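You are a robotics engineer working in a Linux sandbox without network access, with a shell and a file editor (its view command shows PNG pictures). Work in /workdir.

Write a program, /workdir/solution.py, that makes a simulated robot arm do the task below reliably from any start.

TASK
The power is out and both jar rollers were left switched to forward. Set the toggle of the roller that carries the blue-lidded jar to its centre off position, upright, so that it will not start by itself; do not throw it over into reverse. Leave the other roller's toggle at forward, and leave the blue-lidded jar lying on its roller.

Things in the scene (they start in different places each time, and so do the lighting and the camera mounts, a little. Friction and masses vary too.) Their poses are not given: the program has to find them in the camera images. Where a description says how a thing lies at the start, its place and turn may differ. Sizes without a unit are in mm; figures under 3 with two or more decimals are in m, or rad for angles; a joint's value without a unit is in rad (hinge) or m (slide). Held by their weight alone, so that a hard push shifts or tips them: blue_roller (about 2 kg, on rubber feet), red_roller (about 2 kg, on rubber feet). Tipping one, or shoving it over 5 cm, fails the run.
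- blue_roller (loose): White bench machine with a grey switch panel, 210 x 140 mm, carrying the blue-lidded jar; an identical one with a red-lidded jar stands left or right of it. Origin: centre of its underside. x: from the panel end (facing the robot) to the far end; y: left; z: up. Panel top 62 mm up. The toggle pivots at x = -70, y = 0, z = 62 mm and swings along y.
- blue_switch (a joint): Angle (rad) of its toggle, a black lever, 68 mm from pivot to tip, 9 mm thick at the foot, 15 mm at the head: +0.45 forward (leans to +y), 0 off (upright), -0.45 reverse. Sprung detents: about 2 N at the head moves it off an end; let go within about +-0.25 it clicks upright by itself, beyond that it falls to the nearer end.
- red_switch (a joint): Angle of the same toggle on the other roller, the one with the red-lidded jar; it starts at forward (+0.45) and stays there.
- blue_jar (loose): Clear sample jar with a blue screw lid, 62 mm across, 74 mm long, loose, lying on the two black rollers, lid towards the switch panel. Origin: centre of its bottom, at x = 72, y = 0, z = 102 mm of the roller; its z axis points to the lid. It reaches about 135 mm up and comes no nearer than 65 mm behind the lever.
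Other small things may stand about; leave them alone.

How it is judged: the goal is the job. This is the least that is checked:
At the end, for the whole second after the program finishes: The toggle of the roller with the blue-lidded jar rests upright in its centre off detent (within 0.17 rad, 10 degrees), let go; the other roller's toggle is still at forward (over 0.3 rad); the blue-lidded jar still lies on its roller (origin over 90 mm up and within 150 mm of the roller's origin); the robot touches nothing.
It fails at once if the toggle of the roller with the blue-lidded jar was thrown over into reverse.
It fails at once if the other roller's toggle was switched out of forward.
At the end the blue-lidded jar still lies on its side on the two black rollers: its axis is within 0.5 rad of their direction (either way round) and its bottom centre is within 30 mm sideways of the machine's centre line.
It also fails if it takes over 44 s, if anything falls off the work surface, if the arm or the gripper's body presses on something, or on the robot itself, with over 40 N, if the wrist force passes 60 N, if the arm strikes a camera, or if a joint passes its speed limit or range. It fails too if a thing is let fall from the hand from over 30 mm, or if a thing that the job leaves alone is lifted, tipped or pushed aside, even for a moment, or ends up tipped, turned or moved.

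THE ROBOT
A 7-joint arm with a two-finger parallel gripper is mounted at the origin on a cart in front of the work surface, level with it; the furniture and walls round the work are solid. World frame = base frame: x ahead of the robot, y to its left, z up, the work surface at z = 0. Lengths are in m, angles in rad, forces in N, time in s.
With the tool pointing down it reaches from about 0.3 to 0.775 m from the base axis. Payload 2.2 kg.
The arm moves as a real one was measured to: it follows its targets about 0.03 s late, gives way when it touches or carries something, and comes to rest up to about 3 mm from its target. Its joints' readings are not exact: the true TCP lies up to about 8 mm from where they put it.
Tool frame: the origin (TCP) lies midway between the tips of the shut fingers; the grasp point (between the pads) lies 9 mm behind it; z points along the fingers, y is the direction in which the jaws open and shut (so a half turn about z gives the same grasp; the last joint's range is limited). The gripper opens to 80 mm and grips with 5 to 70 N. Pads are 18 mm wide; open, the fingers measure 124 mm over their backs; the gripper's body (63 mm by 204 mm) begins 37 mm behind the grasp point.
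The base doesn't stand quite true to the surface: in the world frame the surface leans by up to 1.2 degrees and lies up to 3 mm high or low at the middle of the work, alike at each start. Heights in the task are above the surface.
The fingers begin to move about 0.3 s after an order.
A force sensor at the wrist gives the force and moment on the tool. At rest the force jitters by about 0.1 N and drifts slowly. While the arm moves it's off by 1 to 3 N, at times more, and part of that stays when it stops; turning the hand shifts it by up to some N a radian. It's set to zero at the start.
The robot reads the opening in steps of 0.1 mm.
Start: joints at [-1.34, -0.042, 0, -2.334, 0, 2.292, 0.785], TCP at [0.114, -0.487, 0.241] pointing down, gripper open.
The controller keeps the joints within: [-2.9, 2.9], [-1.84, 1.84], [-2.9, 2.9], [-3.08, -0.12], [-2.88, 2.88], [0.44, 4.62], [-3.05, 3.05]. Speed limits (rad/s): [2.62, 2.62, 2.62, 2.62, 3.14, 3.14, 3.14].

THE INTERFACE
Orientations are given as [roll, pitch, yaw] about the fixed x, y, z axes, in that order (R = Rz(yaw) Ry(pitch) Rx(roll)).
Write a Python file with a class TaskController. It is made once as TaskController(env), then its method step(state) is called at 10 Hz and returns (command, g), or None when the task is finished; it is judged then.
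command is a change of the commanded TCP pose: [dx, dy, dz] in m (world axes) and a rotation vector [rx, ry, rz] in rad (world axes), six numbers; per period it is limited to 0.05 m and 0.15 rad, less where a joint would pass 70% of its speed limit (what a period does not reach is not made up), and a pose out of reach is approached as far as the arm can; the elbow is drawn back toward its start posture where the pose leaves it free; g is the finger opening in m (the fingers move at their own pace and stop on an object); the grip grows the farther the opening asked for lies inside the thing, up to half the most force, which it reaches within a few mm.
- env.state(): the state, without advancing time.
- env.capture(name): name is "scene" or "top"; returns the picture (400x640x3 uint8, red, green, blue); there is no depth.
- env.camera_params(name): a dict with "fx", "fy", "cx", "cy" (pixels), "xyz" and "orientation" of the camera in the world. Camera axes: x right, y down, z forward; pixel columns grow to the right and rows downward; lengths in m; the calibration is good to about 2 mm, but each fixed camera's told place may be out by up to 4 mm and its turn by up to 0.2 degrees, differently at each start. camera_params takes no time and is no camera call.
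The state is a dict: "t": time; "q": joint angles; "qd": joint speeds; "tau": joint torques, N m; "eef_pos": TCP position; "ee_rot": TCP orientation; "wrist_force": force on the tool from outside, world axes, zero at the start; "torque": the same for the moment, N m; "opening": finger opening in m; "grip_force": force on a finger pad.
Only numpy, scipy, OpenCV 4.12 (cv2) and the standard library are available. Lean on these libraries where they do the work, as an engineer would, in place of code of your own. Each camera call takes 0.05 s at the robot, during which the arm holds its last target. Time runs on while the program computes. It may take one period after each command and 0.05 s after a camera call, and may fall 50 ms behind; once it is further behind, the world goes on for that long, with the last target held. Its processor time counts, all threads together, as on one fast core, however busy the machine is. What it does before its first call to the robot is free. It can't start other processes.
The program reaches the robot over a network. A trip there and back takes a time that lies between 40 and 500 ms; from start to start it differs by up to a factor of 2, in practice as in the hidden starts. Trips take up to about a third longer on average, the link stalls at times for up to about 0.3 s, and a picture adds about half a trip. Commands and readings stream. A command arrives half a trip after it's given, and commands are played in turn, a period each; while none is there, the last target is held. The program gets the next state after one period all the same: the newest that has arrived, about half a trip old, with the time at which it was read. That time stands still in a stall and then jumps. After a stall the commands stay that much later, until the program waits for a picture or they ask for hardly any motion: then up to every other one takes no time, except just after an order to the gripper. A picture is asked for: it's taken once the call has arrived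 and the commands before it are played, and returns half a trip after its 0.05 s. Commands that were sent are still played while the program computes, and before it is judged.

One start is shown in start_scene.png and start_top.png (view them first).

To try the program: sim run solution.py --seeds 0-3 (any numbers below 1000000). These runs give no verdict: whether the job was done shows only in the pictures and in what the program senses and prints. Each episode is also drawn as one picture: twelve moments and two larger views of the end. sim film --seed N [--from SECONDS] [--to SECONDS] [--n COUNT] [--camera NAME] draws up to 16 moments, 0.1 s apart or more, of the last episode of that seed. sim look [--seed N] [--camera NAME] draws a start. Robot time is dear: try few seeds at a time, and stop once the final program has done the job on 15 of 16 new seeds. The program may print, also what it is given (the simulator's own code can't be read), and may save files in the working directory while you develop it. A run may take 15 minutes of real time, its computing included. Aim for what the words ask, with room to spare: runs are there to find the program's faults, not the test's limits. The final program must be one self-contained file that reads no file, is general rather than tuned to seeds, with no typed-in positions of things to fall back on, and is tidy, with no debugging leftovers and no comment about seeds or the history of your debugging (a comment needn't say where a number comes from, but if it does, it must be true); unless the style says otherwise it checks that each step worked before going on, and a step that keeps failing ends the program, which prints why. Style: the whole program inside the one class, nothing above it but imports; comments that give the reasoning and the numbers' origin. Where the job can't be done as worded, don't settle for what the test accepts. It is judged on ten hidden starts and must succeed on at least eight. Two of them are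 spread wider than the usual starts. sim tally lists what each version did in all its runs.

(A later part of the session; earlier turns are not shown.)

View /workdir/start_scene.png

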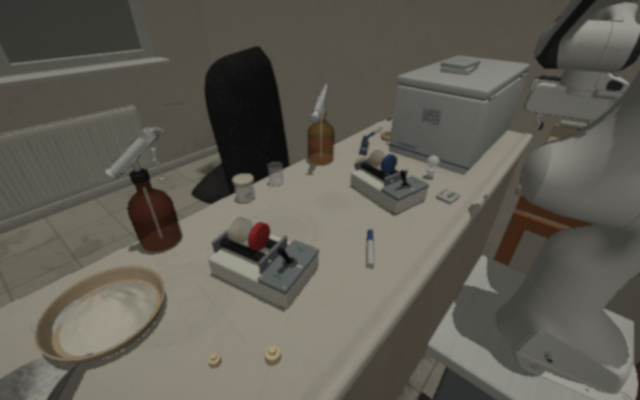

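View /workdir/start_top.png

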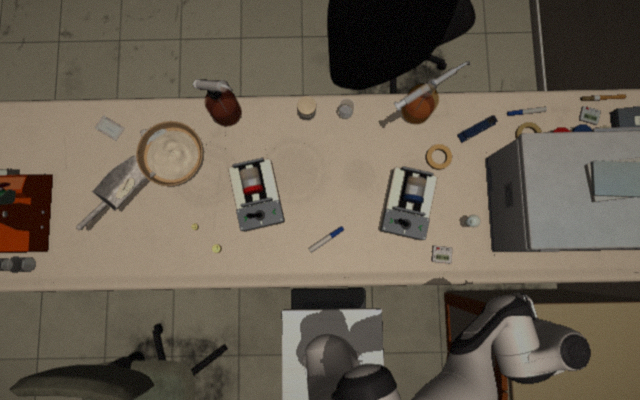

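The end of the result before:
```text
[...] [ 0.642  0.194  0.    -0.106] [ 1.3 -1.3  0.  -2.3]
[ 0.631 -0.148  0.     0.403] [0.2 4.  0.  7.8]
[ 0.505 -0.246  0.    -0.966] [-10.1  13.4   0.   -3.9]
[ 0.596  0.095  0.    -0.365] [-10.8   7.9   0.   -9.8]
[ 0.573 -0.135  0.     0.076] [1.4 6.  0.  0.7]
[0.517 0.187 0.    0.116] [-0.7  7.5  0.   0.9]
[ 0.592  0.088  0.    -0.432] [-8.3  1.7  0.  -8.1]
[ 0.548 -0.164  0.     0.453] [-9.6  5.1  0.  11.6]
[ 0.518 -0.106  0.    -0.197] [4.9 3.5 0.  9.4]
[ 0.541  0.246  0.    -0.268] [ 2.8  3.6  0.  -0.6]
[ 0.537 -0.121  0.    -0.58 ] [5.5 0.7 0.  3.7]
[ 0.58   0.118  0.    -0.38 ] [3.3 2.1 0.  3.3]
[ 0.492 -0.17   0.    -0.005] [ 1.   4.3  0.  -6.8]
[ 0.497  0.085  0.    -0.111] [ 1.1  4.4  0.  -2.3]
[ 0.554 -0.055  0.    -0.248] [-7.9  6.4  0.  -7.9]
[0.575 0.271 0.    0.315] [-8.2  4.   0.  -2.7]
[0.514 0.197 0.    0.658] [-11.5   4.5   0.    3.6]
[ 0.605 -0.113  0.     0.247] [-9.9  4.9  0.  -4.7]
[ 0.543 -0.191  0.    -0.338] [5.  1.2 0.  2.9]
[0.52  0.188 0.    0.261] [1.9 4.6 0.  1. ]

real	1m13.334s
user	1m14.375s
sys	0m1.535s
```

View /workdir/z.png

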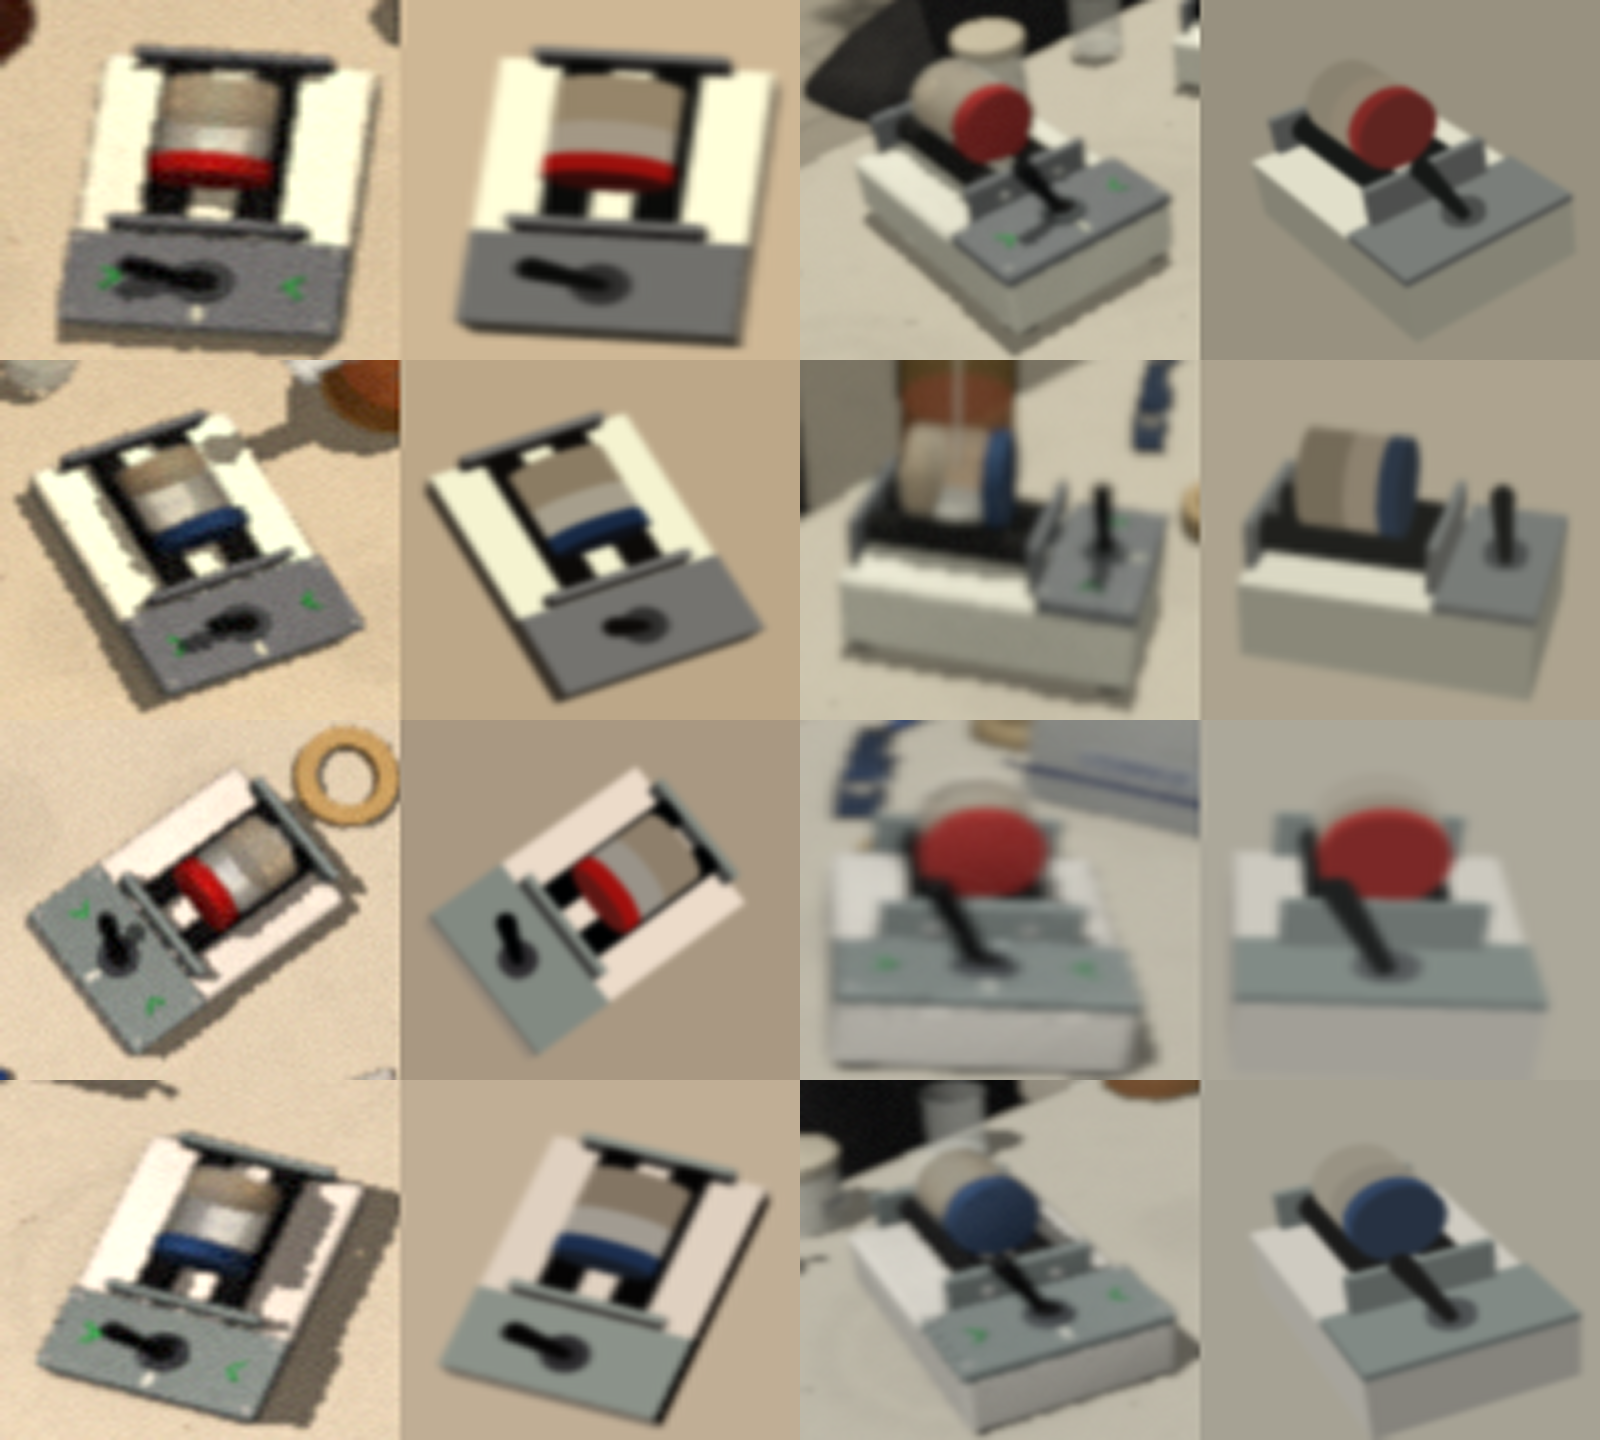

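```bash
cd /workdir; cat > solution.py <<'E'
import itertools

import cv2
import numpy as np
from scipy.spatial.transform import Rotation


class TaskController:
    PIVOT = np.array([-0.070, 0.0, 0.062])
    FORWARD = 0.45
    HEAD_ARM = 0.0605
    HEAD = 0.015
    OPEN = 0.080
    TRAVEL_Z = 0.33
    CAMERAS = {"top": 0.0035, "scene": 0.0028}
    LID, PAINTS = 9, 12

    class Failure(Exception):
        """A step did not work; the message says why."""

    def __init__(self, env):
        self.env = env
        self.grip = self.OPEN
        self.state = None
        self.script = self.run()

    def step(self, state):
        self.state = state
        try:
            return next(self.script), self.grip
        except StopIteration:
            return None
        except self.Failure as why:
            print("Stopped:", why)
            return None

    # ---- seeing

    def look(self):
        return {name: (self.env.capture(name).astype(np.float32), self.env.camera_params(name))
                for name in self.CAMERAS}

    @staticmethod
    def project(camera, points):
        local = (points - camera["xyz"]) @ Rotation.from_euler("xyz", camera["orientation"]).as_matrix()
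        pixels = local[..., :2] / local[..., 2:] * [camera["fx"], camera["fy"]]
        return (pixels + [camera["cx"], camera["cy"]]).astype(np.float32)

    @staticmethod
    def place(points, pose):
        return Rotation.from_euler("z", pose[2]).apply(points) + [pose[0], pose[1], 0.0]

    @staticmethod
    def box(xs, ys, zs):
        return np.array(list(itertools.product(xs, ys, zs))) / 1000

    def find_rollers(self, image, camera):
        cell, half = 0.004, 32
        gx, gy = np.meshgrid(np.arange(0.20, 0.95, cell), np.arange(-0.65, 0.65, cell), indexing="ij")
        grid = np.dstack([gx, gy, np.full_like(gx, 0.07)])
        plan = cv2.remap(image.mean(axis=2), self.project(camera, grid), None, cv2.INTER_LINEAR)
        u, v = np.mgrid[-half:half + 1, -half:half + 1] * cell * 1000
        yaws = np.radians(np.arange(-90, 91, 5))
        scores = []
        for yaw in yaws:
            x, y = u * np.cos(yaw) + v * np.sin(yaw), np.abs(v * np.cos(yaw) - u * np.sin(yaw))
            sketch = np.where(x < -30, 0.5, 1.0).astype(np.float32)
            sketch[(x > -35) & (y < 38)] = 0.15
            sketch[(x > 15) & (x < 75) & (y < 28)] = 0.65
            sketch[(x > -30) & (x < 0) & (y < 10)] = 0.9
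            sketch[np.hypot(x + 70, y) < 14] = 0.15
            outline = ((np.abs(x) < 105) & (y < 70)).astype(np.float32)
            score = cv2.matchTemplate(plan, sketch, cv2.TM_CCOEFF_NORMED, mask=outline)
            scores.append(np.pad(np.nan_to_num(score, posinf=0, neginf=0), half))
        best, best_yaw = np.max(scores, axis=0), yaws[np.argmax(scores, axis=0)]
        poses = []
        for _ in range(2):
            at = np.unravel_index(best.argmax(), best.shape)
            if best[at] > 0.52:
                poses.append(np.array([gx[at], gy[at], best_yaw[at]]))
            best[np.hypot(gx - gx[at], gy - gy[at]) < 0.13] = 0
        return poses

    def model(self, angle):
        turn = np.linspace(0, 2 * np.pi, 20, endpoint=False)
        ring = np.c_[np.cos(turn), np.sin(turn)]

        def lying(xs, y, z, radius):
            return np.array([[x, y + a, z + b] for x in xs for a, b in radius * ring]) / 1000

        def standing(*profile):
            return np.array([[a, b, z] for z, radius in profile for a, b in radius * ring]) / 1000

        box, wide, plate = self.box, (-69, 69), (-48, 48)
        lever = Rotation.from_euler("x", -angle).apply(standing((0, 4.5), (60, 7.5), (65, 6), (68, 3)))
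        return [
            (1, box((-103, 103), wide, (3, 56))), (2, box((-103,), wide, (3, 56))),
            (3, box((-103, 103), wide, (56,))),
            (4, box((-103, -33), wide, (56, 62))), (5, box((-103, -33), wide, (62,))),
            (4, box((98, 104), plate, (56, 87))), (5, box((98, 104), plate, (87,))),
            (6, lying((-25, 98), -23, 70, 12)), (6, lying((-25, 98), 23, 70, 12)),
            (7, lying((38, 72), 0, 102, 31)), (8, lying((14, 38), 0, 102, 31)),
            (self.LID, lying((0, 14), 0, 102, 31.5)), (10, lying((0,), 0, 102, 31.5)),
            (4, box((-31, -25), plate, (56, 87))), (5, box((-31, -25), plate, (87,))),
            (11, standing((0, 15), (6, 15)) + self.PIVOT), (6, lever + self.PIVOT),
        ]

    def draw(self, camera, window, parts, pose):
        left, top, width, height = window
        fine = 4
        canvas = np.zeros((height * fine, width * fine), np.uint8)
        corners = self.project(camera, self.place(np.vstack([p for _, p in parts]), pose))
        corners = np.round(((corners - [left, top] + 0.5) * fine - 0.5) * 16).astype(np.int32)
        ends = np.cumsum([len(p) for _, p in parts])
        for (paint, _), outline in zip(parts, np.split(corners, ends[:-1])):
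            cv2.fillConvexPoly(canvas, cv2.convexHull(outline), paint, shift=4)
        layers = [cv2.resize(cv2.compare(canvas, paint, cv2.CMP_EQ), (width, height), interpolation=cv2.INTER_AREA)
                  for paint in range(self.PAINTS)]
        return cv2.GaussianBlur(np.dstack(layers).astype(np.float32) / 255, (0, 0), 0.8)

    def matcher(self, image, camera, pose):
        bounds = self.project(camera, self.place(self.box((-115, 115), (-80, 80), (0, 140)), pose))
        window = left, top, width, height = cv2.boundingRect(np.clip(bounds, 0, np.array(image.shape[1::-1]) - 1).astype(np.int32))
        background = self.draw(camera, window, self.model(0.0), pose)[..., 0]
        near = cv2.dilate((background < 0.5).astype(np.uint8), np.ones((5, 5))) > 0
        seen = image[top:top + height, left:left + width][near]
        seen = seen / seen.mean()

        def compare(parts, trial):
            cover = self.draw(camera, window, parts, trial)[near]
            colours = np.linalg.solve(cover.T @ cover + 1e-3 * np.eye(self.PAINTS), cover.T @ seen)
            return (cover @ colours - seen).ravel(), colours
        return compare

    def fit(self, view, pose):
        compare, parts = self.matcher(*view, pose), self.model(self.FORWARD)
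        steps = np.array([0.001, 0.001, 0.01])
        for _ in range(10):
            error, colours = compare(parts, pose)
            slopes = np.column_stack([(compare(parts, pose + d)[0] - compare(parts, pose - d)[0]) / 2
                                      for d in np.diag(steps)])
            weight = (1 + (error / 0.08) ** 2) ** -0.25
            change = np.linalg.lstsq(slopes * weight[:, None], -error * weight, rcond=None)[0]
            pose = pose + change * steps
            if np.abs(change).max() < 0.15:
                break
        return pose, colours[self.LID], np.std(error)

    def locate(self, views):
        found = [self.fit(views["top"], pose) for pose in self.find_rollers(*views["top"])]
        blue = [pose for pose, lid, _ in found if lid[2] > 1.3 * lid[0]]
        print([(np.round(l, 2), round(e, 3)) for _, l, e in found])
        if len(blue) != 1:
            raise self.Failure("no single blue")
        scene = self.fit(views["scene"], blue[0])
        print(scene[2])
        poses = {"top": blue[0], "scene": scene[0]}
        rows, values = [np.array([[0, 0, 1 / 0.004]])], [[self.PIVOT[2] / 0.004]]
        for name, pose in poses.items():
            point = self.place(self.PIVOT, pose)
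            ray = point - views[name][1]["xyz"]
            across = (np.eye(3) - np.outer(ray, ray) / (ray @ ray)) / self.CAMERAS[name]
            rows.append(across)
            values.append(across @ point)
        pivot = np.linalg.lstsq(np.vstack(rows), np.concatenate(values), rcond=None)[0]
        return pivot, np.mean([pose[2] for pose in poses.values()]), poses

    def lever_angle(self, views, poses):
        angles = np.linspace(-0.6, 0.6, 25)
        cost = []
        for name, pose in poses.items():
            compare = self.matcher(*views[name], pose)
            cost.append([np.sum(np.hypot(compare(self.model(a), pose)[0], 0.08)) for a in angles])
        print("angles", angles[np.argmin(cost, 1)], angles[np.argmin(np.sum(cost, 0))])
        return angles[np.argmin(np.sum(cost, 0))]

    # ---- moving

    def wait(self, periods):
        for _ in range(periods):
            yield np.zeros(6)

    def move(self, position, yaw, speed):
        rotation = Rotation.from_euler("xyz", [np.pi, 0, yaw])
        change = np.r_[position - self.position, (rotation * self.rotation.inv()).as_rotvec()]
        seconds = max(np.linalg.norm(change[:3]) / speed, np.linalg.norm(change[3:]) / 0.6, 0.3)
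        phase = np.linspace(0, np.pi, int(np.ceil(seconds * 10)) + 1)
        for share in np.diff(-np.cos(phase)) / 2:
            yield change * share
        self.position, self.rotation = np.array(position), rotation

    def run(self):
        import pickle, time
        self.position = np.array(self.state["eef_pos"])
        self.rotation = Rotation.from_euler("xyz", self.state["ee_rot"])
        yaw0 = self.state["ee_rot"][2]
        views = self.look()
        pivot, yaw, poses = self.locate(views)
        print(pivot, yaw, poses)
        self.lever_angle(views, poses)
        side = np.array([-np.sin(yaw), np.cos(yaw), 0]); ahead = np.array([np.cos(yaw), np.sin(yaw), 0])
        up = np.array([0, 0, 1.0])
        home = np.array([0.30, -0.30, self.TRAVEL_Z])
        log = []
        def rec(tag, gen):
            for c in gen:
                s = self.state
                log.append((tag, s["t"], self.grip, s["opening"], s["grip_force"], np.array([ahead, side, up]) @ s["wrist_force"], np.array([ahead, side, up]) @ s["torque"], np.array([ahead, side, up]) @ (s["eef_pos"] - pivot)))
                yield c
        def close(to):
            for g in np.arange(self.grip, to, -0.002):
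                self.grip = g
                yield np.zeros(6)
            yield from self.wait(10)
        yield from rec("a", self.move(home, -0.7, 0.2))
        c = pivot + 0.008 * side + 0.046 * up
        yield from rec("b", self.move(c + 0.07 * up, yaw, 0.2))
        yield from rec("w", self.wait(8))
        yield from rec("d", self.move(c, yaw, 0.05))
        yield from rec("w", self.wait(10))
        yield from rec("c", close(0.012))
        self.grip = 0.05
        yield from rec("o", self.wait(12))
        yield from rec("c2", close(0.012))
        self.grip = 0.08
        yield from rec("o", self.wait(12))
        yield from rec("u", self.move(c + 0.07 * up, yaw, 0.08))
        yield from self.move(home, -0.7, 0.2)
        yield from self.wait(3)
        v2 = self.look()
        self.lever_angle(v2, poses)
        pickle.dump((log, views, v2, poses), open("/workdir/data/e_%d.pkl" % time.time_ns(), "wb"))
E
sim run solution.py --seeds 0-1; cat > plog.py <<'E'
import pickle,glob,sys,numpy as np
np.set_printoptions(precision=2,suppress=True,floatmode='fixed')
for f in sorted(glob.glob('data/e_*'))[-int(sys.argv[1]):]:
    print(f)
    for l in pickle.load(open(f,'rb'))[0]:
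        if l[0] not in 'ab': print('%s %.2f %.1f %.1f %.2f'%(l[0],l[1],l[2]*1e3,l[3]*1e3,l[4]),l[5],l[6],l[7]*1e3)
E
python3 plog.py 2
```

```text
seed 0: ran (25.16 s, 1.33 s of it while the program computed)
  peaks (forces smoothed over 0.04 s; joint_speed as a share of its limit): {'wrist_N': 6.49, 'joint_speed': 0.22}
  printed:
    [(array([0.2 , 0.32, 0.53]), np.float64(0.137)), (array([1.01, 0.13, 0.11]), np.float64(0.111))]
    0.09011172143295784
    [0.52622394 0.11646822 0.05983557] -0.43640014261660537 {'top': array([ 0.59255698,  0.08780267, -0.43205631]), 'scene': array([ 0.58428736,  0.08939419, -0.44074398])}
    angles [0.5  0.45] 0.44999999999999984
    angles [0.05 0.  ] 0.04999999999999993
seed 1: ran (23.23 s, 1.18 s of it while the program computed)
  peaks (forces smoothed over 0.04 s; joint_speed as a share of its limit): {'wrist_N': 6.91, 'joint_speed': 0.24}
  printed:
    [(array([1.12, 0.12, 0.1 ]), np.float64(0.141)), (array([0.18, 0.31, 0.53]), np.float64(0.209))]
    0.1710902854645783
    [ 0.56743742 -0.17422443  0.06117212] 0.40571361603114264 {'top': array([ 0.63086788, -0.14768389,  0.40159389]), 'scene': array([ 0.63097212, -0.14382802,  0.40983334])}
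    angles [0.45 0.45] 0.44999999999999984
    angles [0.45 0.45] 0.44999999999999984
seed 0 drawn, picture: /workdir/pics/film_12_0.png
seed 1 drawn, picture: /workdir/pics/film_12_1.png
2 run
data/e_1799214662965887943.pkl
w 5.75 80.0 79.9 0.00 [-3.45 -2.81  0.13] [-0.04  0.15  0.02] [ -1.98  -6.06 120.41]
w 5.84 80.0 79.9 0.00 [-3.23 -2.61 -0.58] [-0.03  0.15  0.03] [ -1.31   1.33 118.01]
w 5.95 80.0 79.9 0.00 [-3.20 -2.54 -0.30] [-0.04  0.17  0.02] [ -0.72   6.28 116.40]
w 6.06 80.0 79.9 0.00 [-3.82 -2.75 -0.14] [-0.09  0.16  0.02] [ -0.09   7.14 116.01]
w 6.15 80.0 79.9 0.00 [-3.78 -2.93 -0.33] [-0.09  0.15  0.03] [  0.40   6.66 115.62]
w 6.26 80.0 79.9 0.00 [-3.77 -3.18 -0.45] [-0.10  0.16  0.04] [  0.44   6.77 115.23]
w 6.36 80.0 79.9 0.00 [-3.71 -2.80 -0.38] [-0.10  0.17  0.02] [  0.40   7.10 115.18]
w 6.46 80.0 79.9 0.00 [-3.74 -2.94 -0.35] [-0.10  0.16  0.02] [  0.49   7.03 115.34]
d 6.56 80.0 79.9 0.00 [-3.78 -3.11 -0.29] [-0.10  0.16  0.03] [  0.54   6.96 115.40]
d 6.66 80.0 79.9 0.00 [-3.78 -2.80 -0.17] [-0.09  0.15  0.03] [  0.53   7.01 115.33]
d 6.76 80.0 79.9 0.00 [-3.86 -2.84 -0.17] [-0.08  0.17  0.03] [  0.54   7.04 115.32]
d 6.86 80.0 79.9 0.00 [-3.95 -2.89 -0.05] [-0.08  0.17  0.02] [  0.57   7.02 115.29]
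d 6.94 80.0 79.9 0.00 [-3.91 -2.74 -0.02] [-0.10  0.15  0.03] [  0.62   7.00 115.01]
d 7.05 80.0 79.9 0.00 [-3.78 -3.34  0.48] [-0.11  0.16  0.03] [  0.36   6.70 113.70]
d 7.15 80.0 79.9 0.00 [-3.93 -2.76  0.96] [-0.11  0.16  0.03] [ -0.01   6.61 109.71]
d 7.26 80.0 79.9 0.00 [-3.93 -2.74 -0.40] [-0.11  0.16  0.03] [ -0.01   6.74 103.30]
d 7.35 80.0 79.9 0.00 [-3.31 -3.09  0.38] [-0.12  0.15  0.02] [ 0.04  6.82 97.57]
d 7.45 80.0 79.9 0.00 [-3.91 -2.85 -0.18] [-0.11  0.14  0.00] [-0.17  6.95 91.00]
d 7.55 80.0 79.9 0.00 [-3.60 -2.47 -0.13] [-0.08  0.17  0.03] [-0.28  6.96 83.78]
d 7.65 80.0 79.9 0.00 [-3.95 -3.37 -0.35] [-0.09  0.15  0.02] [-0.17  6.88 76.42]
d 7.74 80.0 79.9 0.00 [-4.04 -2.71 -0.05] [-0.09  0.16  0.01] [-0.01  6.82 70.36]
d 7.85 80.0 79.9 0.00 [-3.42 -2.81  0.19] [-0.11  0.14  0.03] [-0.08  6.86 63.27]
d 7.96 80.0 79.9 0.00 [-4.13 -3.18 -0.31] [-0.10  0.19  0.02] [-0.11  6.96 56.74]
w 8.06 80.0 79.9 0.00 [-3.67 -2.66 -0.46] [-0.09  0.14  0.02] [ 0.00  6.92 52.05]
w 8.16 80.0 79.9 0.00 [-3.92 -3.17 -0.32] [-0.09  0.16  0.03] [ 0.10  6.85 48.81]
w 8.26 80.0 79.9 0.00 [-3.62 -3.21 -0.16] [-0.11  0.16  0.03] [ 0.20  6.80 46.91]
w 8.36 80.0 79.9 0.00 [-3.84 -3.58  0.31] [-0.10  0.17  0.03] [ 0.37  6.68 46.38]
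w 8.45 80.0 79.9 0.00 [-4.05 -3.27  0.33] [-0.11  0.16  0.03] [ 0.38  6.71 46.27]
w 8.56 80.0 79.9 0.00 [-3.83 -3.09  0.28] [-0.10  0.16  0.02] [ 0.29  6.83 46.13]
w 8.65 80.0 79.9 0.00 [-3.78 -3.35  0.00] [-0.10  0.17  0.03] [ 0.29  6.86 46.03]
w 8.76 80.0 79.9 0.00 [-3.76 -3.03  0.13] [-0.11  0.16  0.02] [ 0.35  6.80 45.91]
w 8.86 80.0 79.9 0.00 [-3.85 -3.17 -0.01] [-0.10  0.16  0.03] [ 0.36  6.81 45.82]
w 8.93 80.0 79.9 0.00 [-4.02 -3.20  0.08] [-0.10  0.16  0.04] [ 0.34  6.84 45.75]
c 9.06 80.0 79.9 0.00 [-4.00 -3.30  0.09] [-0.09  0.15  0.02] [ 0.35  6.86 45.64]
c 9.14 78.0 79.9 0.00 [-3.92 -3.20  0.18] [-0.09  0.17  0.01] [ 0.36  6.85 45.58]
c 9.25 76.0 79.9 0.00 [-3.95 -3.29  0.22] [-0.08  0.16  0.04] [ 0.37  6.86 45.50]
c 9.35 74.0 79.9 0.00 [-3.78 -3.23  0.18] [-0.09  0.16  0.03] [ 0.37  6.87 45.43]
c 9.45 72.0 79.9 0.00 [-3.90 -3.25  0.10] [-0.11  0.15  0.03] [ 0.38  6.88 45.38]
c 9.56 70.0 79.9 0.00 [-3.82 -3.15  0.12] [-0.08  0.17  0.03] [ 0.40  6.88 45.38]
c 9.65 68.0 79.9 0.00 [-3.79 -3.46  0.19] [-0.11  0.17  0.02] [ 0.40  6.90 45.40]
c 9.76 66.0 78.8 0.00 [-3.78 -3.42  0.13] [-0.09  0.15  0.03] [ 0.40  6.90 45.41]
c 9.86 64.0 76.9 0.00 [-3.89 -3.45  0.12] [-0.10  0.16  0.03] [ 0.45  6.85 45.40]
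c 9.95 62.0 76.0 0.00 [-3.78 -3.38  0.28] [-0.11  0.15  0.02] [ 0.42  6.89 45.40]
c 10.06 60.0 73.8 0.00 [-3.72 -3.29  0.28] [-0.10  0.15  0.03] [ 0.40  6.92 45.41]
c 10.15 58.0 72.1 0.00 [-3.77 -3.37  0.21] [-0.10  0.17  0.03] [ 0.43  6.90 45.41]
c 10.26 56.0 69.9 0.00 [-3.83 -3.43  0.23] [-0.11  0.15  0.04] [ 0.44  6.88 45.41]
c 10.36 54.0 67.9 0.00 [-3.68 -3.49  0.26] [-0.11  0.15  0.03] [ 0.43  6.90 45.41]
c 10.46 52.0 65.8 0.00 [-3.72 -3.44  0.29] [-0.10  0.16  0.02] [ 0.43  6.90 45.41]
c 10.56 50.0 63.8 0.00 [-3.85 -3.40  0.30] [-0.08  0.16  0.02] [ 0.44  6.90 45.41]
c 10.65 48.0 62.2 0.00 [-3.73 -3.36  0.31] [-0.09  0.17  0.02] [ 0.45  6.90 45.41]
c 10.75 46.0 60.2 0.00 [-3.88 -3.40  0.25] [-0.10  0.16  0.02] [ 0.45  6.90 45.41]
c 10.86 44.0 57.8 0.00 [-3.71 -3.39  0.31] [-0.11  0.16  0.03] [ 0.45  6.90 45.41]
c 10.94 42.0 56.3 0.00 [-3.71 -3.42  0.28] [-0.12  0.16  0.03] [ 0.45  6.90 45.41]
c 11.06 40.0 53.9 0.62 [-3.59 -2.49  0.17] [0.11 0.17 0.03] [ 0.45  6.95 45.42]
c 11.16 38.0 51.8 0.82 [-3.46 -1.84 -0.63] [0.21 0.03 0.00] [ 0.31  7.66 45.59]
c 11.26 36.0 49.8 1.11 [-3.85 -1.58  0.36] [0.35 0.14 0.03] [ 0.41  8.05 45.78]
c 11.36 34.0 47.9 1.36 [-4.08 -0.97  0.81] [0.46 0.17 0.01] [ 0.42  8.48 46.00]
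c 11.46 32.0 45.9 1.54 [-3.84 -0.37  1.30] [0.56 0.20 0.05] [ 0.45  8.85 46.28]
c 11.56 30.0 43.8 1.72 [-4.30 -0.00  2.16] [0.66 0.23 0.04] [ 0.46  9.18 46.57]
c 11.66 28.0 41.9 1.89 [-4.41  0.35  3.03] [0.73 0.27 0.06] [ 0.48  9.50 46.86]
c 11.74 26.0 40.3 1.54 [-4.11  0.00  2.33] [0.59 0.26 0.04] [ 0.49  9.79 47.16]
c 11.84 24.0 38.4 1.64 [-4.31  0.14  2.89] [0.64 0.28 0.05] [ 0.53  9.95 47.38]
c 11.96 22.0 35.8 1.62 [-4.02  0.38  2.41] [0.61 0.28 0.05] [ 0.68  9.81 47.44]
c 12.06 20.0 33.9 1.30 [-4.01 -0.27  1.67] [0.49 0.23 0.05] [ 0.87  9.36 47.33]
c 12.15 18.0 32.2 0.81 [-3.39 -1.35  0.92] [0.25 0.18 0.05] [ 0.97  8.63 47.05]
c 12.26 16.0 29.8 0.20 [-4.12 -2.27 -0.10] [-0.01  0.16  0.03] [ 0.89  7.43 46.46]
c 12.35 14.0 28.1 0.00 [-4.10 -2.88 -0.23] [-0.12  0.20  0.03] [ 0.81  6.85 46.15]
c 12.44 14.0 26.3 0.00 [-4.30 -2.68 -0.09] [-0.08  0.17  0.04] [ 0.71  6.97 46.14]
c 12.55 14.0 24.1 0.48 [-4.54 -3.60  0.61] [-0.29  0.28  0.01] [ 0.74  6.85 46.10]
c 12.65 14.0 22.1 0.68 [-4.54 -3.98  0.83] [-0.37  0.30  0.02] [ 0.83  6.63 46.06]
c 12.74 14.0 20.3 0.74 [-4.59 -4.19  1.23] [-0.42  0.33  0.01] [ 0.87  6.50 46.03]
c 12.85 14.0 18.2 1.17 [-4.76 -4.89  1.81] [-0.59  0.36  0.00] [ 0.93  6.27 45.99]
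c 12.95 14.0 16.1 1.35 [-4.84 -5.37  2.23] [-0.68  0.39  0.02] [ 0.97  6.13 45.96]
c 13.06 14.0 14.4 8.21 [-4.89 -6.10  2.74] [-0.93  0.43 -0.01] [ 0.96  5.76 46.04]
c 13.16 14.0 14.3 8.84 [-4.94 -6.14  2.60] [-0.89  0.43 -0.01] [ 0.94  5.39 46.07]
c 13.26 14.0 14.3 8.99 [-4.86 -6.13  2.56] [-0.89  0.41 -0.00] [ 0.94  5.40 46.07]
c 13.35 14.0 14.3 9.00 [-4.93 -6.16  2.66] [-0.90  0.42  0.01] [ 0.94  5.40 46.07]
o 13.46 50.0 14.3 9.00 [-5.00 -6.15  2.56] [-0.89  0.42 -0.00] [ 0.94  5.40 46.07]
o 13.55 50.0 14.3 9.00 [-4.97 -6.16  2.61] [-0.91  0.41  0.00] [ 0.94  5.40 46.07]
o 13.66 50.0 14.3 8.99 [-4.84 -6.13  2.62] [-0.88  0.42 -0.00] [ 0.94  5.40 46.07]
o 13.76 50.0 14.3 8.99 [-4.97 -6.14  2.58] [-0.89  0.42  0.01] [ 0.93  5.40 46.07]
o 13.86 50.0 14.3 8.99 [-5.00 -6.23  2.57] [-0.89  0.43 -0.00] [ 0.93  5.40 46.07]
o 13.94 50.0 14.3 8.99 [-5.01 -6.14  2.64] [-0.89  0.41  0.00] [ 0.93  5.41 46.08]
o 14.06 50.0 14.6 1.90 [-4.65 -4.77  1.41] [-0.55  0.35  0.02] [ 0.92  5.43 46.08]
o 14.13 50.0 19.7 0.24 [-3.53 -3.32 -0.51] [-0.17  0.09  0.02] [ 0.63  5.99 46.13]
o 14.26 50.0 31.6 0.00 [-4.02 -2.93 -0.15] [-0.06  0.18  0.03] [ 0.03  6.99 46.18]
o 14.34 50.0 39.9 0.00 [-3.96 -3.08 -0.07] [-0.08  0.17  0.04] [ 0.09  6.89 46.18]
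o 14.46 50.0 48.7 0.00 [-3.64 -3.27 -0.16] [-0.10  0.14  0.01] [ 0.35  6.56 46.17]
o 14.55 50.0 49.8 0.00 [-3.83 -3.23 -0.11] [-0.11  0.17  0.04] [ 0.28  6.66 46.17]
c2 14.66 50.0 50.0 0.00 [-3.87 -3.27 -0.24] [-0.08  0.16  0.03] [ 0.19  6.77 46.17]
c2 14.76 48.0 50.0 0.00 [-3.72 -3.25 -0.30] [-0.10  0.16  0.02] [ 0.23  6.72 46.17]
c2 14.85 46.0 50.0 0.00 [-3.71 -3.33 -0.19] [-0.09  0.15  0.02] [ 0.27  6.67 46.17]
c2 14.95 44.0 50.0 0.00 [-3.76 -3.25 -0.33] [-0.10  0.16  0.01] [ 0.24  6.69 46.17]
c2 15.06 42.0 50.0 0.00 [-3.82 -3.08 -0.28] [-0.11  0.16  0.04] [ 0.22  6.72 46.17]
c2 15.15 40.0 50.0 0.00 [-3.95 -3.31 -0.24] [-0.10  0.17  0.03] [ 0.23  6.71 46.16]
c2 15.25 38.0 50.0 0.00 [-3.79 -3.22 -0.13] [-0.10  0.17  0.03] [ 0.24  6.69 46.16]
c2 15.36 36.0 49.6 0.00 [-3.72 -3.30 -0.22] [-0.09  0.15  0.04] [ 0.24  6.70 46.16]
c2 15.45 34.0 48.2 0.00 [-3.75 -3.22 -0.17] [-0.11  0.18  0.03] [ 0.23  6.71 46.16]
c2 15.56 32.0 45.8 0.00 [-3.77 -3.43 -0.15] [-0.10  0.16  0.02] [ 0.24  6.70 46.16]
c2 15.66 30.0 43.8 0.00 [-3.69 -3.27 -0.34] [-0.09  0.16  0.02] [ 0.24  6.70 46.16]
c2 15.76 28.0 41.9 0.00 [-3.64 -3.23 -0.15] [-0.11  0.15  0.01] [ 0.23  6.70 46.16]
c2 15.85 26.0 40.2 0.00 [-3.78 -3.24 -0.15] [-0.11  0.15  0.04] [ 0.23  6.70 46.16]
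c2 15.96 24.0 37.8 0.00 [-3.75 -3.29 -0.21] [-0.11  0.15  0.02] [ 0.23  6.70 46.16]
c2 16.05 22.0 36.1 0.00 [-3.82 -3.30 -0.25] [-0.09  0.16  0.03] [ 0.24  6.70 46.16]
c2 16.14 20.0 34.3 0.00 [-3.73 -3.23 -0.19] [-0.10  0.17  0.03] [ 0.23  6.70 46.16]
c2 16.26 18.0 31.8 0.00 [-3.75 -3.20 -0.22] [-0.09  0.16  0.02] [ 0.23  6.70 46.16]
c2 16.35 16.0 30.1 0.00 [-3.77 -3.23 -0.20] [-0.11  0.14  0.03] [ 0.23  6.70 46.16]
c2 16.40 14.0 28.7 0.00 [-3.81 -3.34 -0.25] [-0.10  0.16  0.05] [ 0.23  6.70 46.16]
c2 16.54 12.0 26.3 0.15 [-3.93 -3.56  0.02] [-0.16  0.18  0.03] [ 0.29  6.63 46.15]
c2 16.66 12.0 23.8 0.53 [-4.50 -4.29  0.60] [-0.33  0.30  0.02] [ 0.39  6.50 46.15]
c2 16.75 12.0 22.1 0.62 [-4.55 -4.31  0.63] [-0.36  0.28  0.03] [ 0.44  6.43 46.15]
c2 16.86 12.0 19.9 0.97 [-4.84 -5.13  1.22] [-0.53  0.39  0.03] [ 0.53  6.32 46.15]
c2 16.96 12.0 17.9 1.24 [-5.05 -5.76  1.36] [-0.65  0.45  0.02] [ 0.61  6.21 46.15]
c2 17.03 12.0 16.4 1.10 [-5.02 -5.46  1.62] [-0.59  0.44  0.01] [ 0.66  6.12 46.14]
c2 17.16 12.0 14.0 20.08 [-5.80 -8.08  4.35] [-1.46  0.51  0.01] [ 0.68  5.80 46.15]
c2 17.26 12.0 13.3 33.79 [-5.12 -6.97  2.37] [-0.99  0.43  0.01] [ 0.61  4.58 46.28]
c2 17.36 12.0 13.3 33.80 [-4.42 -6.91  1.78] [-0.97  0.30 -0.01] [ 0.57  4.63 46.28]
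c2 17.44 12.0 13.3 33.80 [-4.36 -6.92  1.76] [-0.98  0.29 -0.00] [ 0.57  4.63 46.28]
c2 17.56 12.0 13.3 33.80 [-4.36 -6.98  1.72] [-1.00  0.30 -0.02] [ 0.57  4.63 46.28]
o 17.65 80.0 13.3 33.80 [-4.37 -6.96  1.67] [-0.99  0.30  0.00] [ 0.57  4.63 46.28]
o 17.75 80.0 13.3 33.80 [-4.40 -6.87  1.69] [-0.99  0.29 -0.00] [ 0.57  4.63 46.28]
o 17.85 80.0 13.3 33.80 [-4.48 -6.83  1.57] [-1.00  0.30  0.00] [ 0.57  4.63 46.28]
o 17.95 80.0 13.3 33.80 [-4.48 -6.85  1.76] [-0.97  0.31  0.00] [ 0.57  4.63 46.28]
o 18.05 80.0 13.3 33.80 [-4.40 -6.86  1.85] [-0.98  0.30 -0.02] [ 0.57  4.63 46.28]
o 18.15 80.0 13.3 33.80 [-4.33 -6.82  1.82] [-0.98  0.32 -0.01] [ 0.57  4.62 46.28]
o 18.26 80.0 13.9 7.79 [-4.07 -4.97 -0.36] [-0.45  0.30  0.01] [ 0.57  4.65 46.29]
o 18.36 80.0 21.1 0.14 [-3.39 -3.66 -0.14] [-0.16  0.10  0.02] [ 0.36  5.94 46.40]
o 18.46 80.0 30.8 0.00 [-3.77 -3.24 -0.06] [-0.09  0.18  0.04] [-0.12  6.80 46.47]
o 18.53 80.0 38.2 0.00 [-3.54 -3.35  0.19] [-0.10  0.13  0.03] [-0.07  6.74 46.47]
o 18.66 80.0 50.7 0.00 [-3.55 -3.24 -0.14] [-0.10  0.17  0.04] [ 0.01  6.64 46.47]
o 18.76 80.0 60.6 0.00 [-3.64 -3.28  0.04] [-0.11  0.15  0.03] [ 0.01  6.64 46.47]
u 18.86 80.0 70.7 0.00 [-3.67 -3.22  0.05] [-0.08  0.16  0.05] [ 0.01  6.64 46.47]
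u 18.96 80.0 78.5 0.00 [-3.54 -3.34  0.03] [-0.10  0.16  0.03] [ 0.01  6.64 46.47]
u 19.06 80.0 79.8 0.00 [-3.59 -3.38  0.09] [-0.09  0.15  0.02] [ 0.01  6.64 46.47]
u 19.15 80.0 79.9 0.00 [-3.44 -3.26  0.01] [-0.11  0.16  0.02] [ 0.01  6.65 46.47]
u 19.23 80.0 79.9 0.00 [-3.98 -3.18 -0.09] [-0.10  0.16  0.01] [ 0.24  6.83 46.69]
u 19.35 80.0 79.9 0.00 [-3.70 -3.51 -2.22] [-0.10  0.15  0.03] [ 1.17  7.50 50.29]
u 19.46 80.0 79.9 0.00 [-4.16 -2.89 -0.89] [-0.08  0.17  0.03] [ 1.33  7.54 60.59]
u 19.54 80.0 79.9 0.00 [-3.54 -2.99 -0.00] [-0.08  0.15  0.03] [ 1.32  7.48 71.31]
u 19.66 80.0 79.9 0.00 [-4.55 -2.60 -0.18] [-0.08  0.19  0.04] [ 1.18  7.29 85.89]
data/e_1799214662973170810.pkl
w 4.79 80.0 79.9 0.00 [2.87 4.95 0.06] [ 0.05 -0.02  0.10] [ -9.93   8.48 120.56]
w 4.89 80.0 79.9 0.00 [ 3.04  4.83 -0.26] [ 0.04 -0.02  0.10] [ -3.28   8.42 117.15]
w 4.99 80.0 79.9 0.00 [ 2.69  4.78 -0.09] [ 0.07 -0.02  0.10] [ -0.47   8.09 115.78]
w 5.08 80.0 79.9 0.00 [ 2.57  5.17 -0.02] [0.05 0.01 0.09] [ -0.46   7.52 115.74]
w 5.19 80.0 79.9 0.00 [2.60 5.18 0.52] [0.05 0.02 0.11] [ -0.87   7.03 115.42]
w 5.29 80.0 79.9 0.00 [2.63 5.34 0.27] [0.05 0.02 0.09] [ -0.64   7.12 115.27]
w 5.39 80.0 79.9 0.00 [2.74 5.44 0.28] [0.06 0.02 0.10] [ -0.48   7.18 115.28]
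w 5.49 80.0 79.9 0.00 [2.77 5.28 0.28] [0.06 0.02 0.09] [ -0.53   7.11 115.35]
d 5.59 80.0 79.9 0.00 [2.75 5.33 0.30] [0.05 0.02 0.11] [ -0.58   7.05 115.37]
d 5.69 80.0 79.9 0.00 [2.60 5.30 0.35] [0.05 0.03 0.10] [ -0.53   7.08 115.33]
d 5.79 80.0 79.9 0.00 [2.56 5.29 0.36] [0.05 0.02 0.11] [ -0.51   7.09 115.33]
d 5.89 80.0 79.9 0.00 [2.49 5.39 0.28] [0.05 0.02 0.10] [ -0.53   7.05 115.17]
d 5.99 80.0 79.9 0.00 [1.89 5.34 0.75] [0.05 0.02 0.10] [ -0.72   7.11 114.60]
d 6.09 80.0 79.9 0.00 [2.87 5.43 0.68] [0.07 0.02 0.11] [ -0.96   7.42 111.68]
d 6.19 80.0 79.9 0.00 [2.66 5.78 0.08] [0.05 0.03 0.09] [ -0.95   7.46 106.23]
d 6.28 80.0 79.9 0.00 [ 2.49  5.28 -0.21] [0.06 0.04 0.11] [ -0.90   7.32 100.56]
d 6.39 80.0 79.9 0.00 [2.38 5.64 0.40] [0.05 0.03 0.11] [-0.93  7.31 93.69]
d 6.49 80.0 79.9 0.00 [ 2.90  4.52 -0.23] [0.05 0.04 0.09] [-0.94  7.42 86.70]
d 6.58 80.0 79.9 0.00 [2.47 5.34 0.45] [0.06 0.03 0.10] [-0.94  7.45 79.80]
d 6.67 80.0 79.9 0.00 [2.14 5.01 0.23] [0.06 0.02 0.09] [-0.92  7.40 72.99]
d 6.79 80.0 79.9 0.00 [ 2.51  5.25 -0.50] [0.04 0.03 0.10] [-0.90  7.35 65.01]
d 6.89 80.0 79.9 0.00 [ 2.60  4.80 -0.28] [0.05 0.03 0.10] [-0.87  7.35 58.95]
d 6.98 80.0 79.9 0.00 [2.77 5.05 0.09] [0.05 0.02 0.09] [-0.83  7.33 54.19]
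w 7.09 80.0 79.9 0.00 [ 2.53  5.13 -0.15] [0.05 0.01 0.09] [-0.81  7.29 49.87]
w 7.18 80.0 79.9 0.00 [ 2.16  5.40 -0.41] [0.04 0.04 0.09] [-0.79  7.26 47.53]
w 7.29 80.0 79.9 0.00 [ 2.36  4.89 -0.06] [0.04 0.03 0.09] [-0.75  7.23 46.39]
w 7.38 80.0 79.9 0.00 [2.33 5.09 0.14] [0.04 0.02 0.10] [-0.70  7.23 46.33]
w 7.49 80.0 79.9 0.00 [2.32 5.11 0.19] [0.05 0.02 0.09] [-0.70  7.24 46.25]
w 7.58 80.0 79.9 0.00 [2.24 5.09 0.18] [0.05 0.02 0.09] [-0.71  7.23 46.21]
w 7.69 80.0 79.9 0.00 [2.34 5.03 0.11] [0.05 0.04 0.09] [-0.70  7.23 46.15]
w 7.78 80.0 79.9 0.00 [2.33 5.00 0.26] [0.05 0.03 0.10] [-0.69  7.23 46.11]
w 7.89 80.0 79.9 0.00 [2.45 4.99 0.23] [0.04 0.03 0.11] [-0.69  7.22 46.06]
w 7.99 80.0 79.9 0.00 [2.56 4.98 0.41] [0.04 0.01 0.08] [-0.69  7.22 46.03]
c 8.09 80.0 79.9 0.00 [2.41 5.00 0.44] [0.06 0.04 0.09] [-0.68  7.22 45.99]
c 8.18 78.0 79.9 0.00 [2.63 4.95 0.34] [0.05 0.03 0.09] [-0.68  7.22 45.96]
c 8.28 76.0 79.9 0.00 [2.46 5.09 0.35] [0.05 0.03 0.09] [-0.67  7.21 45.93]
c 8.39 74.0 79.9 0.00 [2.44 4.95 0.42] [0.05 0.02 0.09] [-0.67  7.21 45.90]
c 8.48 72.0 79.9 0.00 [2.46 5.03 0.32] [0.05 0.03 0.10] [-0.67  7.21 45.87]
c 8.59 70.0 79.9 0.00 [2.46 5.04 0.41] [0.04 0.02 0.10] [-0.67  7.21 45.85]
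c 8.69 68.0 79.8 0.00 [2.36 5.05 0.41] [0.06 0.04 0.10] [-0.67  7.21 45.82]
c 8.78 66.0 78.3 0.00 [2.42 5.10 0.34] [0.04 0.03 0.10] [-0.66  7.20 45.81]
c 8.89 64.0 76.2 0.00 [2.40 4.96 0.44] [0.05 0.00 0.11] [-0.66  7.20 45.78]
c 8.99 62.0 74.2 0.00 [2.44 5.16 0.36] [0.06 0.03 0.09] [-0.66  7.20 45.77]
c 9.08 60.0 72.4 0.00 [2.39 5.08 0.40] [0.03 0.01 0.10] [-0.66  7.20 45.75]
c 9.19 58.0 70.1 0.00 [2.42 5.04 0.45] [0.04 0.02 0.10] [-0.66  7.20 45.73]
c 9.29 56.0 68.2 0.00 [2.40 5.28 0.43] [0.05 0.01 0.09] [-0.66  7.20 45.72]
c 9.38 54.0 66.4 0.00 [2.29 5.09 0.41] [0.06 0.02 0.09] [-0.66  7.19 45.71]
c 9.49 52.0 64.1 0.00 [2.42 5.16 0.41] [0.05 0.03 0.09] [-0.65  7.19 45.69]
c 9.59 50.0 62.2 0.00 [2.42 5.09 0.47] [0.04 0.03 0.09] [-0.65  7.19 45.68]
c 9.68 48.0 60.3 0.00 [2.41 5.11 0.42] [0.04 0.02 0.10] [-0.65  7.19 45.67]
c 9.79 46.0 58.1 0.00 [2.44 5.05 0.49] [0.05 0.01 0.09] [-0.65  7.19 45.67]
c 9.89 44.0 56.1 0.00 [2.46 5.04 0.50] [0.05 0.01 0.10] [-0.65  7.19 45.66]
c 9.98 42.0 54.3 0.00 [2.41 5.20 0.48] [0.05 0.03 0.11] [-0.65  7.19 45.65]
c 10.09 40.0 52.1 0.00 [2.43 5.11 0.47] [0.05 0.02 0.10] [-0.65  7.19 45.64]
c 10.19 38.0 50.1 0.00 [2.44 5.16 0.44] [0.04 0.04 0.09] [-0.65  7.19 45.63]
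c 10.28 36.0 48.3 0.00 [2.43 5.05 0.42] [0.03 0.02 0.09] [-0.65  7.19 45.63]
c 10.39 34.0 46.2 0.00 [2.36 5.08 0.39] [0.05 0.01 0.09] [-0.65  7.19 45.62]
c 10.47 32.0 44.4 0.00 [2.40 5.09 0.44] [0.05 0.01 0.10] [-0.65  7.19 45.62]
c 10.59 30.0 42.1 0.00 [2.38 5.11 0.44] [0.06 0.02 0.09] [-0.65  7.18 45.61]
c 10.69 28.0 40.2 0.00 [2.42 5.05 0.45] [0.05 0.03 0.09] [-0.65  7.18 45.61]
c 10.79 26.0 38.1 0.00 [2.46 5.00 0.53] [0.03 0.02 0.11] [-0.65  7.18 45.60]
c 10.89 24.0 36.1 0.00 [2.44 5.14 0.48] [0.06 0.02 0.10] [-0.65  7.18 45.60]
c 10.99 22.0 34.2 0.00 [2.57 4.98 0.38] [0.05 0.03 0.10] [-0.65  7.18 45.59]
c 11.09 20.0 32.2 0.00 [2.43 5.00 0.45] [0.05 0.04 0.09] [-0.65  7.18 45.59]
c 11.19 18.0 30.1 0.03 [2.52 5.12 0.47] [0.05 0.03 0.09] [-0.65  7.18 45.59]
c 11.29 16.0 28.1 1.17 [0.71 7.20 1.57] [0.54 0.40 0.12] [-0.29  7.67 45.56]
c 11.39 14.0 26.2 1.33 [1.22 7.66 1.60] [0.61 0.37 0.11] [-0.34  8.27 45.75]
c 11.49 14.0 24.2 1.69 [0.87 8.16 2.65] [0.77 0.42 0.11] [-0.35  8.38 46.19]
c 11.59 14.0 22.1 2.02 [0.50 8.90 3.71] [0.93 0.47 0.12] [-0.32  8.56 46.53]
c 11.68 14.0 20.4 3.12 [0.28 8.61 3.76] [0.87 0.54 0.11] [-0.21  8.74 46.73]
c 11.79 14.0 18.6 28.39 [1.82 6.80 3.82] [0.31 0.20 0.11] [-0.40  8.06 47.13]
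c 11.89 14.0 18.1 31.07 [2.04 6.51 4.21] [0.36 0.13 0.12] [-0.44  7.43 47.50]
c 11.99 14.0 18.1 31.11 [1.69 6.07 3.80] [0.27 0.23 0.10] [-0.40  7.44 47.52]
c 12.08 14.0 18.1 31.11 [1.60 6.13 3.81] [0.28 0.24 0.10] [-0.40  7.45 47.52]
c 12.19 14.0 18.1 31.12 [1.61 6.25 3.92] [0.29 0.23 0.12] [-0.40  7.45 47.51]
c 12.29 14.0 18.1 31.12 [1.66 6.24 4.02] [0.29 0.22 0.13] [-0.40  7.45 47.51]
c 12.38 14.0 18.1 31.13 [1.56 6.21 3.94] [0.29 0.24 0.11] [-0.40  7.45 47.51]
o 12.49 50.0 18.1 31.13 [1.56 6.29 4.17] [0.28 0.24 0.10] [-0.40  7.45 47.51]
o 12.59 50.0 18.1 31.14 [1.61 6.42 4.15] [0.29 0.22 0.12] [-0.40  7.45 47.51]
o 12.68 50.0 18.1 31.14 [1.62 6.31 4.21] [0.29 0.25 0.11] [-0.40  7.46 47.50]
o 12.79 50.0 18.1 31.15 [1.52 6.41 4.23] [0.29 0.25 0.11] [-0.40  7.46 47.50]
o 12.88 50.0 18.1 31.15 [1.52 6.30 4.27] [0.30 0.25 0.10] [-0.40  7.46 47.50]
o 12.99 50.0 18.3 15.42 [0.45 8.06 9.40] [0.69 0.47 0.09] [-0.39  7.46 47.51]
o 13.09 50.0 25.1 0.26 [ 3.15  5.96 -0.54] [ 0.16 -0.02  0.08] [-0.50  7.81 46.92]
o 13.19 50.0 34.7 0.00 [ 2.31  5.12 -0.20] [0.06 0.03 0.10] [-0.80  7.49 46.02]
o 13.29 50.0 44.7 0.00 [2.57 5.19 0.15] [0.06 0.04 0.10] [-0.88  7.10 46.11]
o 13.39 50.0 49.3 0.00 [2.69 5.21 0.10] [0.05 0.02 0.11] [-0.77  7.24 46.11]
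o 13.49 50.0 50.0 0.00 [2.74 5.20 0.23] [0.05 0.03 0.10] [-0.70  7.32 46.11]
o 13.59 50.0 50.0 0.00 [2.72 4.99 0.28] [0.04 0.03 0.12] [-0.75  7.25 46.11]
c2 13.69 50.0 50.0 0.00 [2.79 5.09 0.14] [0.05 0.02 0.09] [-0.77  7.23 46.11]
c2 13.79 48.0 50.0 0.00 [2.88 5.16 0.00] [0.05 0.02 0.08] [-0.75  7.26 46.11]
c2 13.88 46.0 50.0 0.00 [2.82 5.08 0.10] [0.06 0.03 0.09] [-0.74  7.28 46.11]
c2 13.99 44.0 50.0 0.00 [2.93 5.07 0.03] [0.04 0.02 0.10] [-0.75  7.26 46.10]
c2 14.09 42.0 50.0 0.00 [2.72 5.16 0.15] [0.05 0.03 0.11] [-0.76  7.25 46.11]
c2 14.19 40.0 50.0 0.00 [2.81 5.14 0.15] [0.04 0.02 0.09] [-0.75  7.26 46.10]
c2 14.29 38.0 49.8 0.00 [2.95 5.27 0.15] [0.05 0.03 0.10] [-0.75  7.26 46.11]
c2 14.39 36.0 48.2 0.00 [2.84 5.15 0.02] [0.04 0.03 0.11] [-0.75  7.26 46.10]
c2 14.48 34.0 46.3 0.00 [2.73 5.27 0.00] [0.06 0.02 0.08] [-0.75  7.26 46.10]
c2 14.59 32.0 44.1 0.00 [2.86 5.16 0.03] [0.06 0.02 0.08] [-0.75  7.26 46.10]
c2 14.68 30.0 42.3 0.00 [2.81 5.17 0.03] [0.06 0.03 0.10] [-0.75  7.26 46.10]
c2 14.78 28.0 40.3 0.00 [2.77 5.14 0.14] [0.05 0.03 0.11] [-0.75  7.26 46.10]
c2 14.88 26.0 38.4 0.00 [2.81 5.22 0.07] [0.06 0.04 0.10] [-0.75  7.26 46.10]
c2 14.99 24.0 36.1 0.00 [2.85 5.27 0.05] [0.05 0.03 0.09] [-0.75  7.26 46.10]
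c2 15.09 22.0 34.2 0.00 [2.77 5.16 0.14] [0.05 0.03 0.10] [-0.75  7.26 46.10]
c2 15.19 20.0 32.2 0.00 [2.76 5.16 0.02] [0.06 0.03 0.10] [-0.75  7.26 46.10]
c2 15.28 18.0 30.4 0.00 [ 2.74  5.10 -0.03] [0.06 0.02 0.09] [-0.75  7.26 46.10]
c2 15.39 16.0 28.1 1.15 [1.16 7.20 1.59] [0.53 0.39 0.13] [-0.45  7.73 46.05]
c2 15.49 14.0 26.2 1.67 [0.53 8.31 2.84] [0.80 0.50 0.11] [-0.41  8.44 46.04]
c2 15.53 12.0 24.9 2.12 [0.36 9.30 3.90] [0.99 0.52 0.11] [-0.40  8.54 46.16]
c2 15.68 12.0 22.4 1.95 [0.32 9.00 3.56] [0.89 0.51 0.11] [-0.30  8.64 46.76]
c2 15.79 12.0 20.2 4.50 [0.04 9.57 4.58] [1.00 0.55 0.12] [-0.19  8.81 46.94]
c2 15.89 12.0 18.6 28.00 [1.33 7.13 3.80] [0.36 0.21 0.11] [-0.36  8.24 47.30]
c2 15.99 12.0 18.3 30.84 [1.39 7.27 3.80] [0.41 0.21 0.12] [-0.35  7.94 47.45]
c2 16.08 12.0 18.3 30.83 [1.41 7.35 3.82] [0.42 0.20 0.11] [-0.35  7.94 47.45]
c2 16.18 12.0 18.3 30.83 [1.45 7.40 3.81] [0.43 0.20 0.14] [-0.35  7.94 47.45]
c2 16.29 12.0 18.3 30.83 [1.40 7.39 3.86] [0.42 0.21 0.13] [-0.35  7.94 47.44]
c2 16.39 12.0 18.3 30.83 [1.34 7.44 3.80] [0.43 0.19 0.13] [-0.35  7.94 47.45]
c2 16.49 12.0 18.3 30.83 [1.32 7.45 3.92] [0.42 0.20 0.13] [-0.35  7.94 47.45]
c2 16.59 12.0 18.3 30.83 [1.35 7.37 3.82] [0.42 0.19 0.13] [-0.35  7.94 47.45]
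o 16.69 80.0 18.3 30.83 [1.35 7.32 3.90] [0.42 0.18 0.12] [-0.35  7.94 47.45]
o 16.79 80.0 18.3 30.83 [1.32 7.42 3.86] [0.43 0.20 0.11] [-0.35  7.94 47.44]
o 16.89 80.0 18.3 30.83 [1.42 7.37 3.82] [0.42 0.19 0.12] [-0.35  7.94 47.45]
o 16.98 80.0 18.3 30.83 [1.32 7.30 3.86] [0.42 0.20 0.12] [-0.35  7.94 47.45]
o 17.09 80.0 18.3 30.83 [1.27 7.30 3.80] [0.41 0.21 0.13] [-0.35  7.94 47.45]
o 17.19 80.0 18.3 30.83 [1.33 7.41 3.77] [0.42 0.22 0.13] [-0.35  7.94 47.45]
o 17.29 80.0 23.8 0.30 [ 2.70  5.51 -0.43] [ 0.17 -0.04  0.09] [-0.47  8.00 47.22]
o 17.39 80.0 33.2 0.00 [ 2.62  4.79 -0.79] [0.05 0.04 0.09] [-0.86  7.64 46.06]
o 17.49 80.0 43.1 0.00 [ 2.73  5.03 -0.04] [0.05 0.05 0.10] [-0.89  7.25 46.11]
o 17.59 80.0 53.1 0.00 [ 2.79  5.16 -0.09] [0.04 0.02 0.10] [-0.85  7.30 46.11]
o 17.69 80.0 63.1 0.00 [ 2.81  5.24 -0.20] [0.05 0.01 0.08] [-0.85  7.30 46.11]
o 17.79 80.0 73.1 0.00 [ 2.77  5.20 -0.07] [0.04 0.03 0.10] [-0.85  7.30 46.11]
u 17.88 80.0 79.0 0.00 [2.80 5.16 0.01] [0.05 0.03 0.09] [-0.85  7.30 46.11]
u 17.99 80.0 79.9 0.00 [ 2.74  5.25 -0.12] [0.04 0.02 0.11] [-0.85  7.30 46.11]
u 18.09 80.0 79.9 0.00 [ 2.77  5.07 -0.02] [0.04 0.03 0.09] [-0.85  7.30 46.11]
u 18.19 80.0 79.9 0.00 [ 2.79  5.12 -0.05] [0.05 0.03 0.09] [-0.64  7.13 46.37]
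u 18.29 80.0 79.9 0.00 [ 3.02  4.93 -1.23] [0.04 0.01 0.09] [ 0.07  6.52 49.36]
u 18.39 80.0 79.9 0.00 [ 3.34  4.80 -0.70] [0.06 0.02 0.09] [ 0.17  6.40 57.84]
u 18.49 80.0 79.9 0.00 [2.24 5.73 0.32] [0.04 0.03 0.09] [ 0.13  6.38 70.25]
u 18.59 80.0 79.9 0.00 [ 2.70  5.67 -0.29] [0.05 0.02 0.10] [ 0.00  6.48 82.89]
u 18.69 80.0 79.9 0.00 [2.72 4.62 0.34] [0.04 0.03 0.09] [-0.06  6.51 94.51]
```

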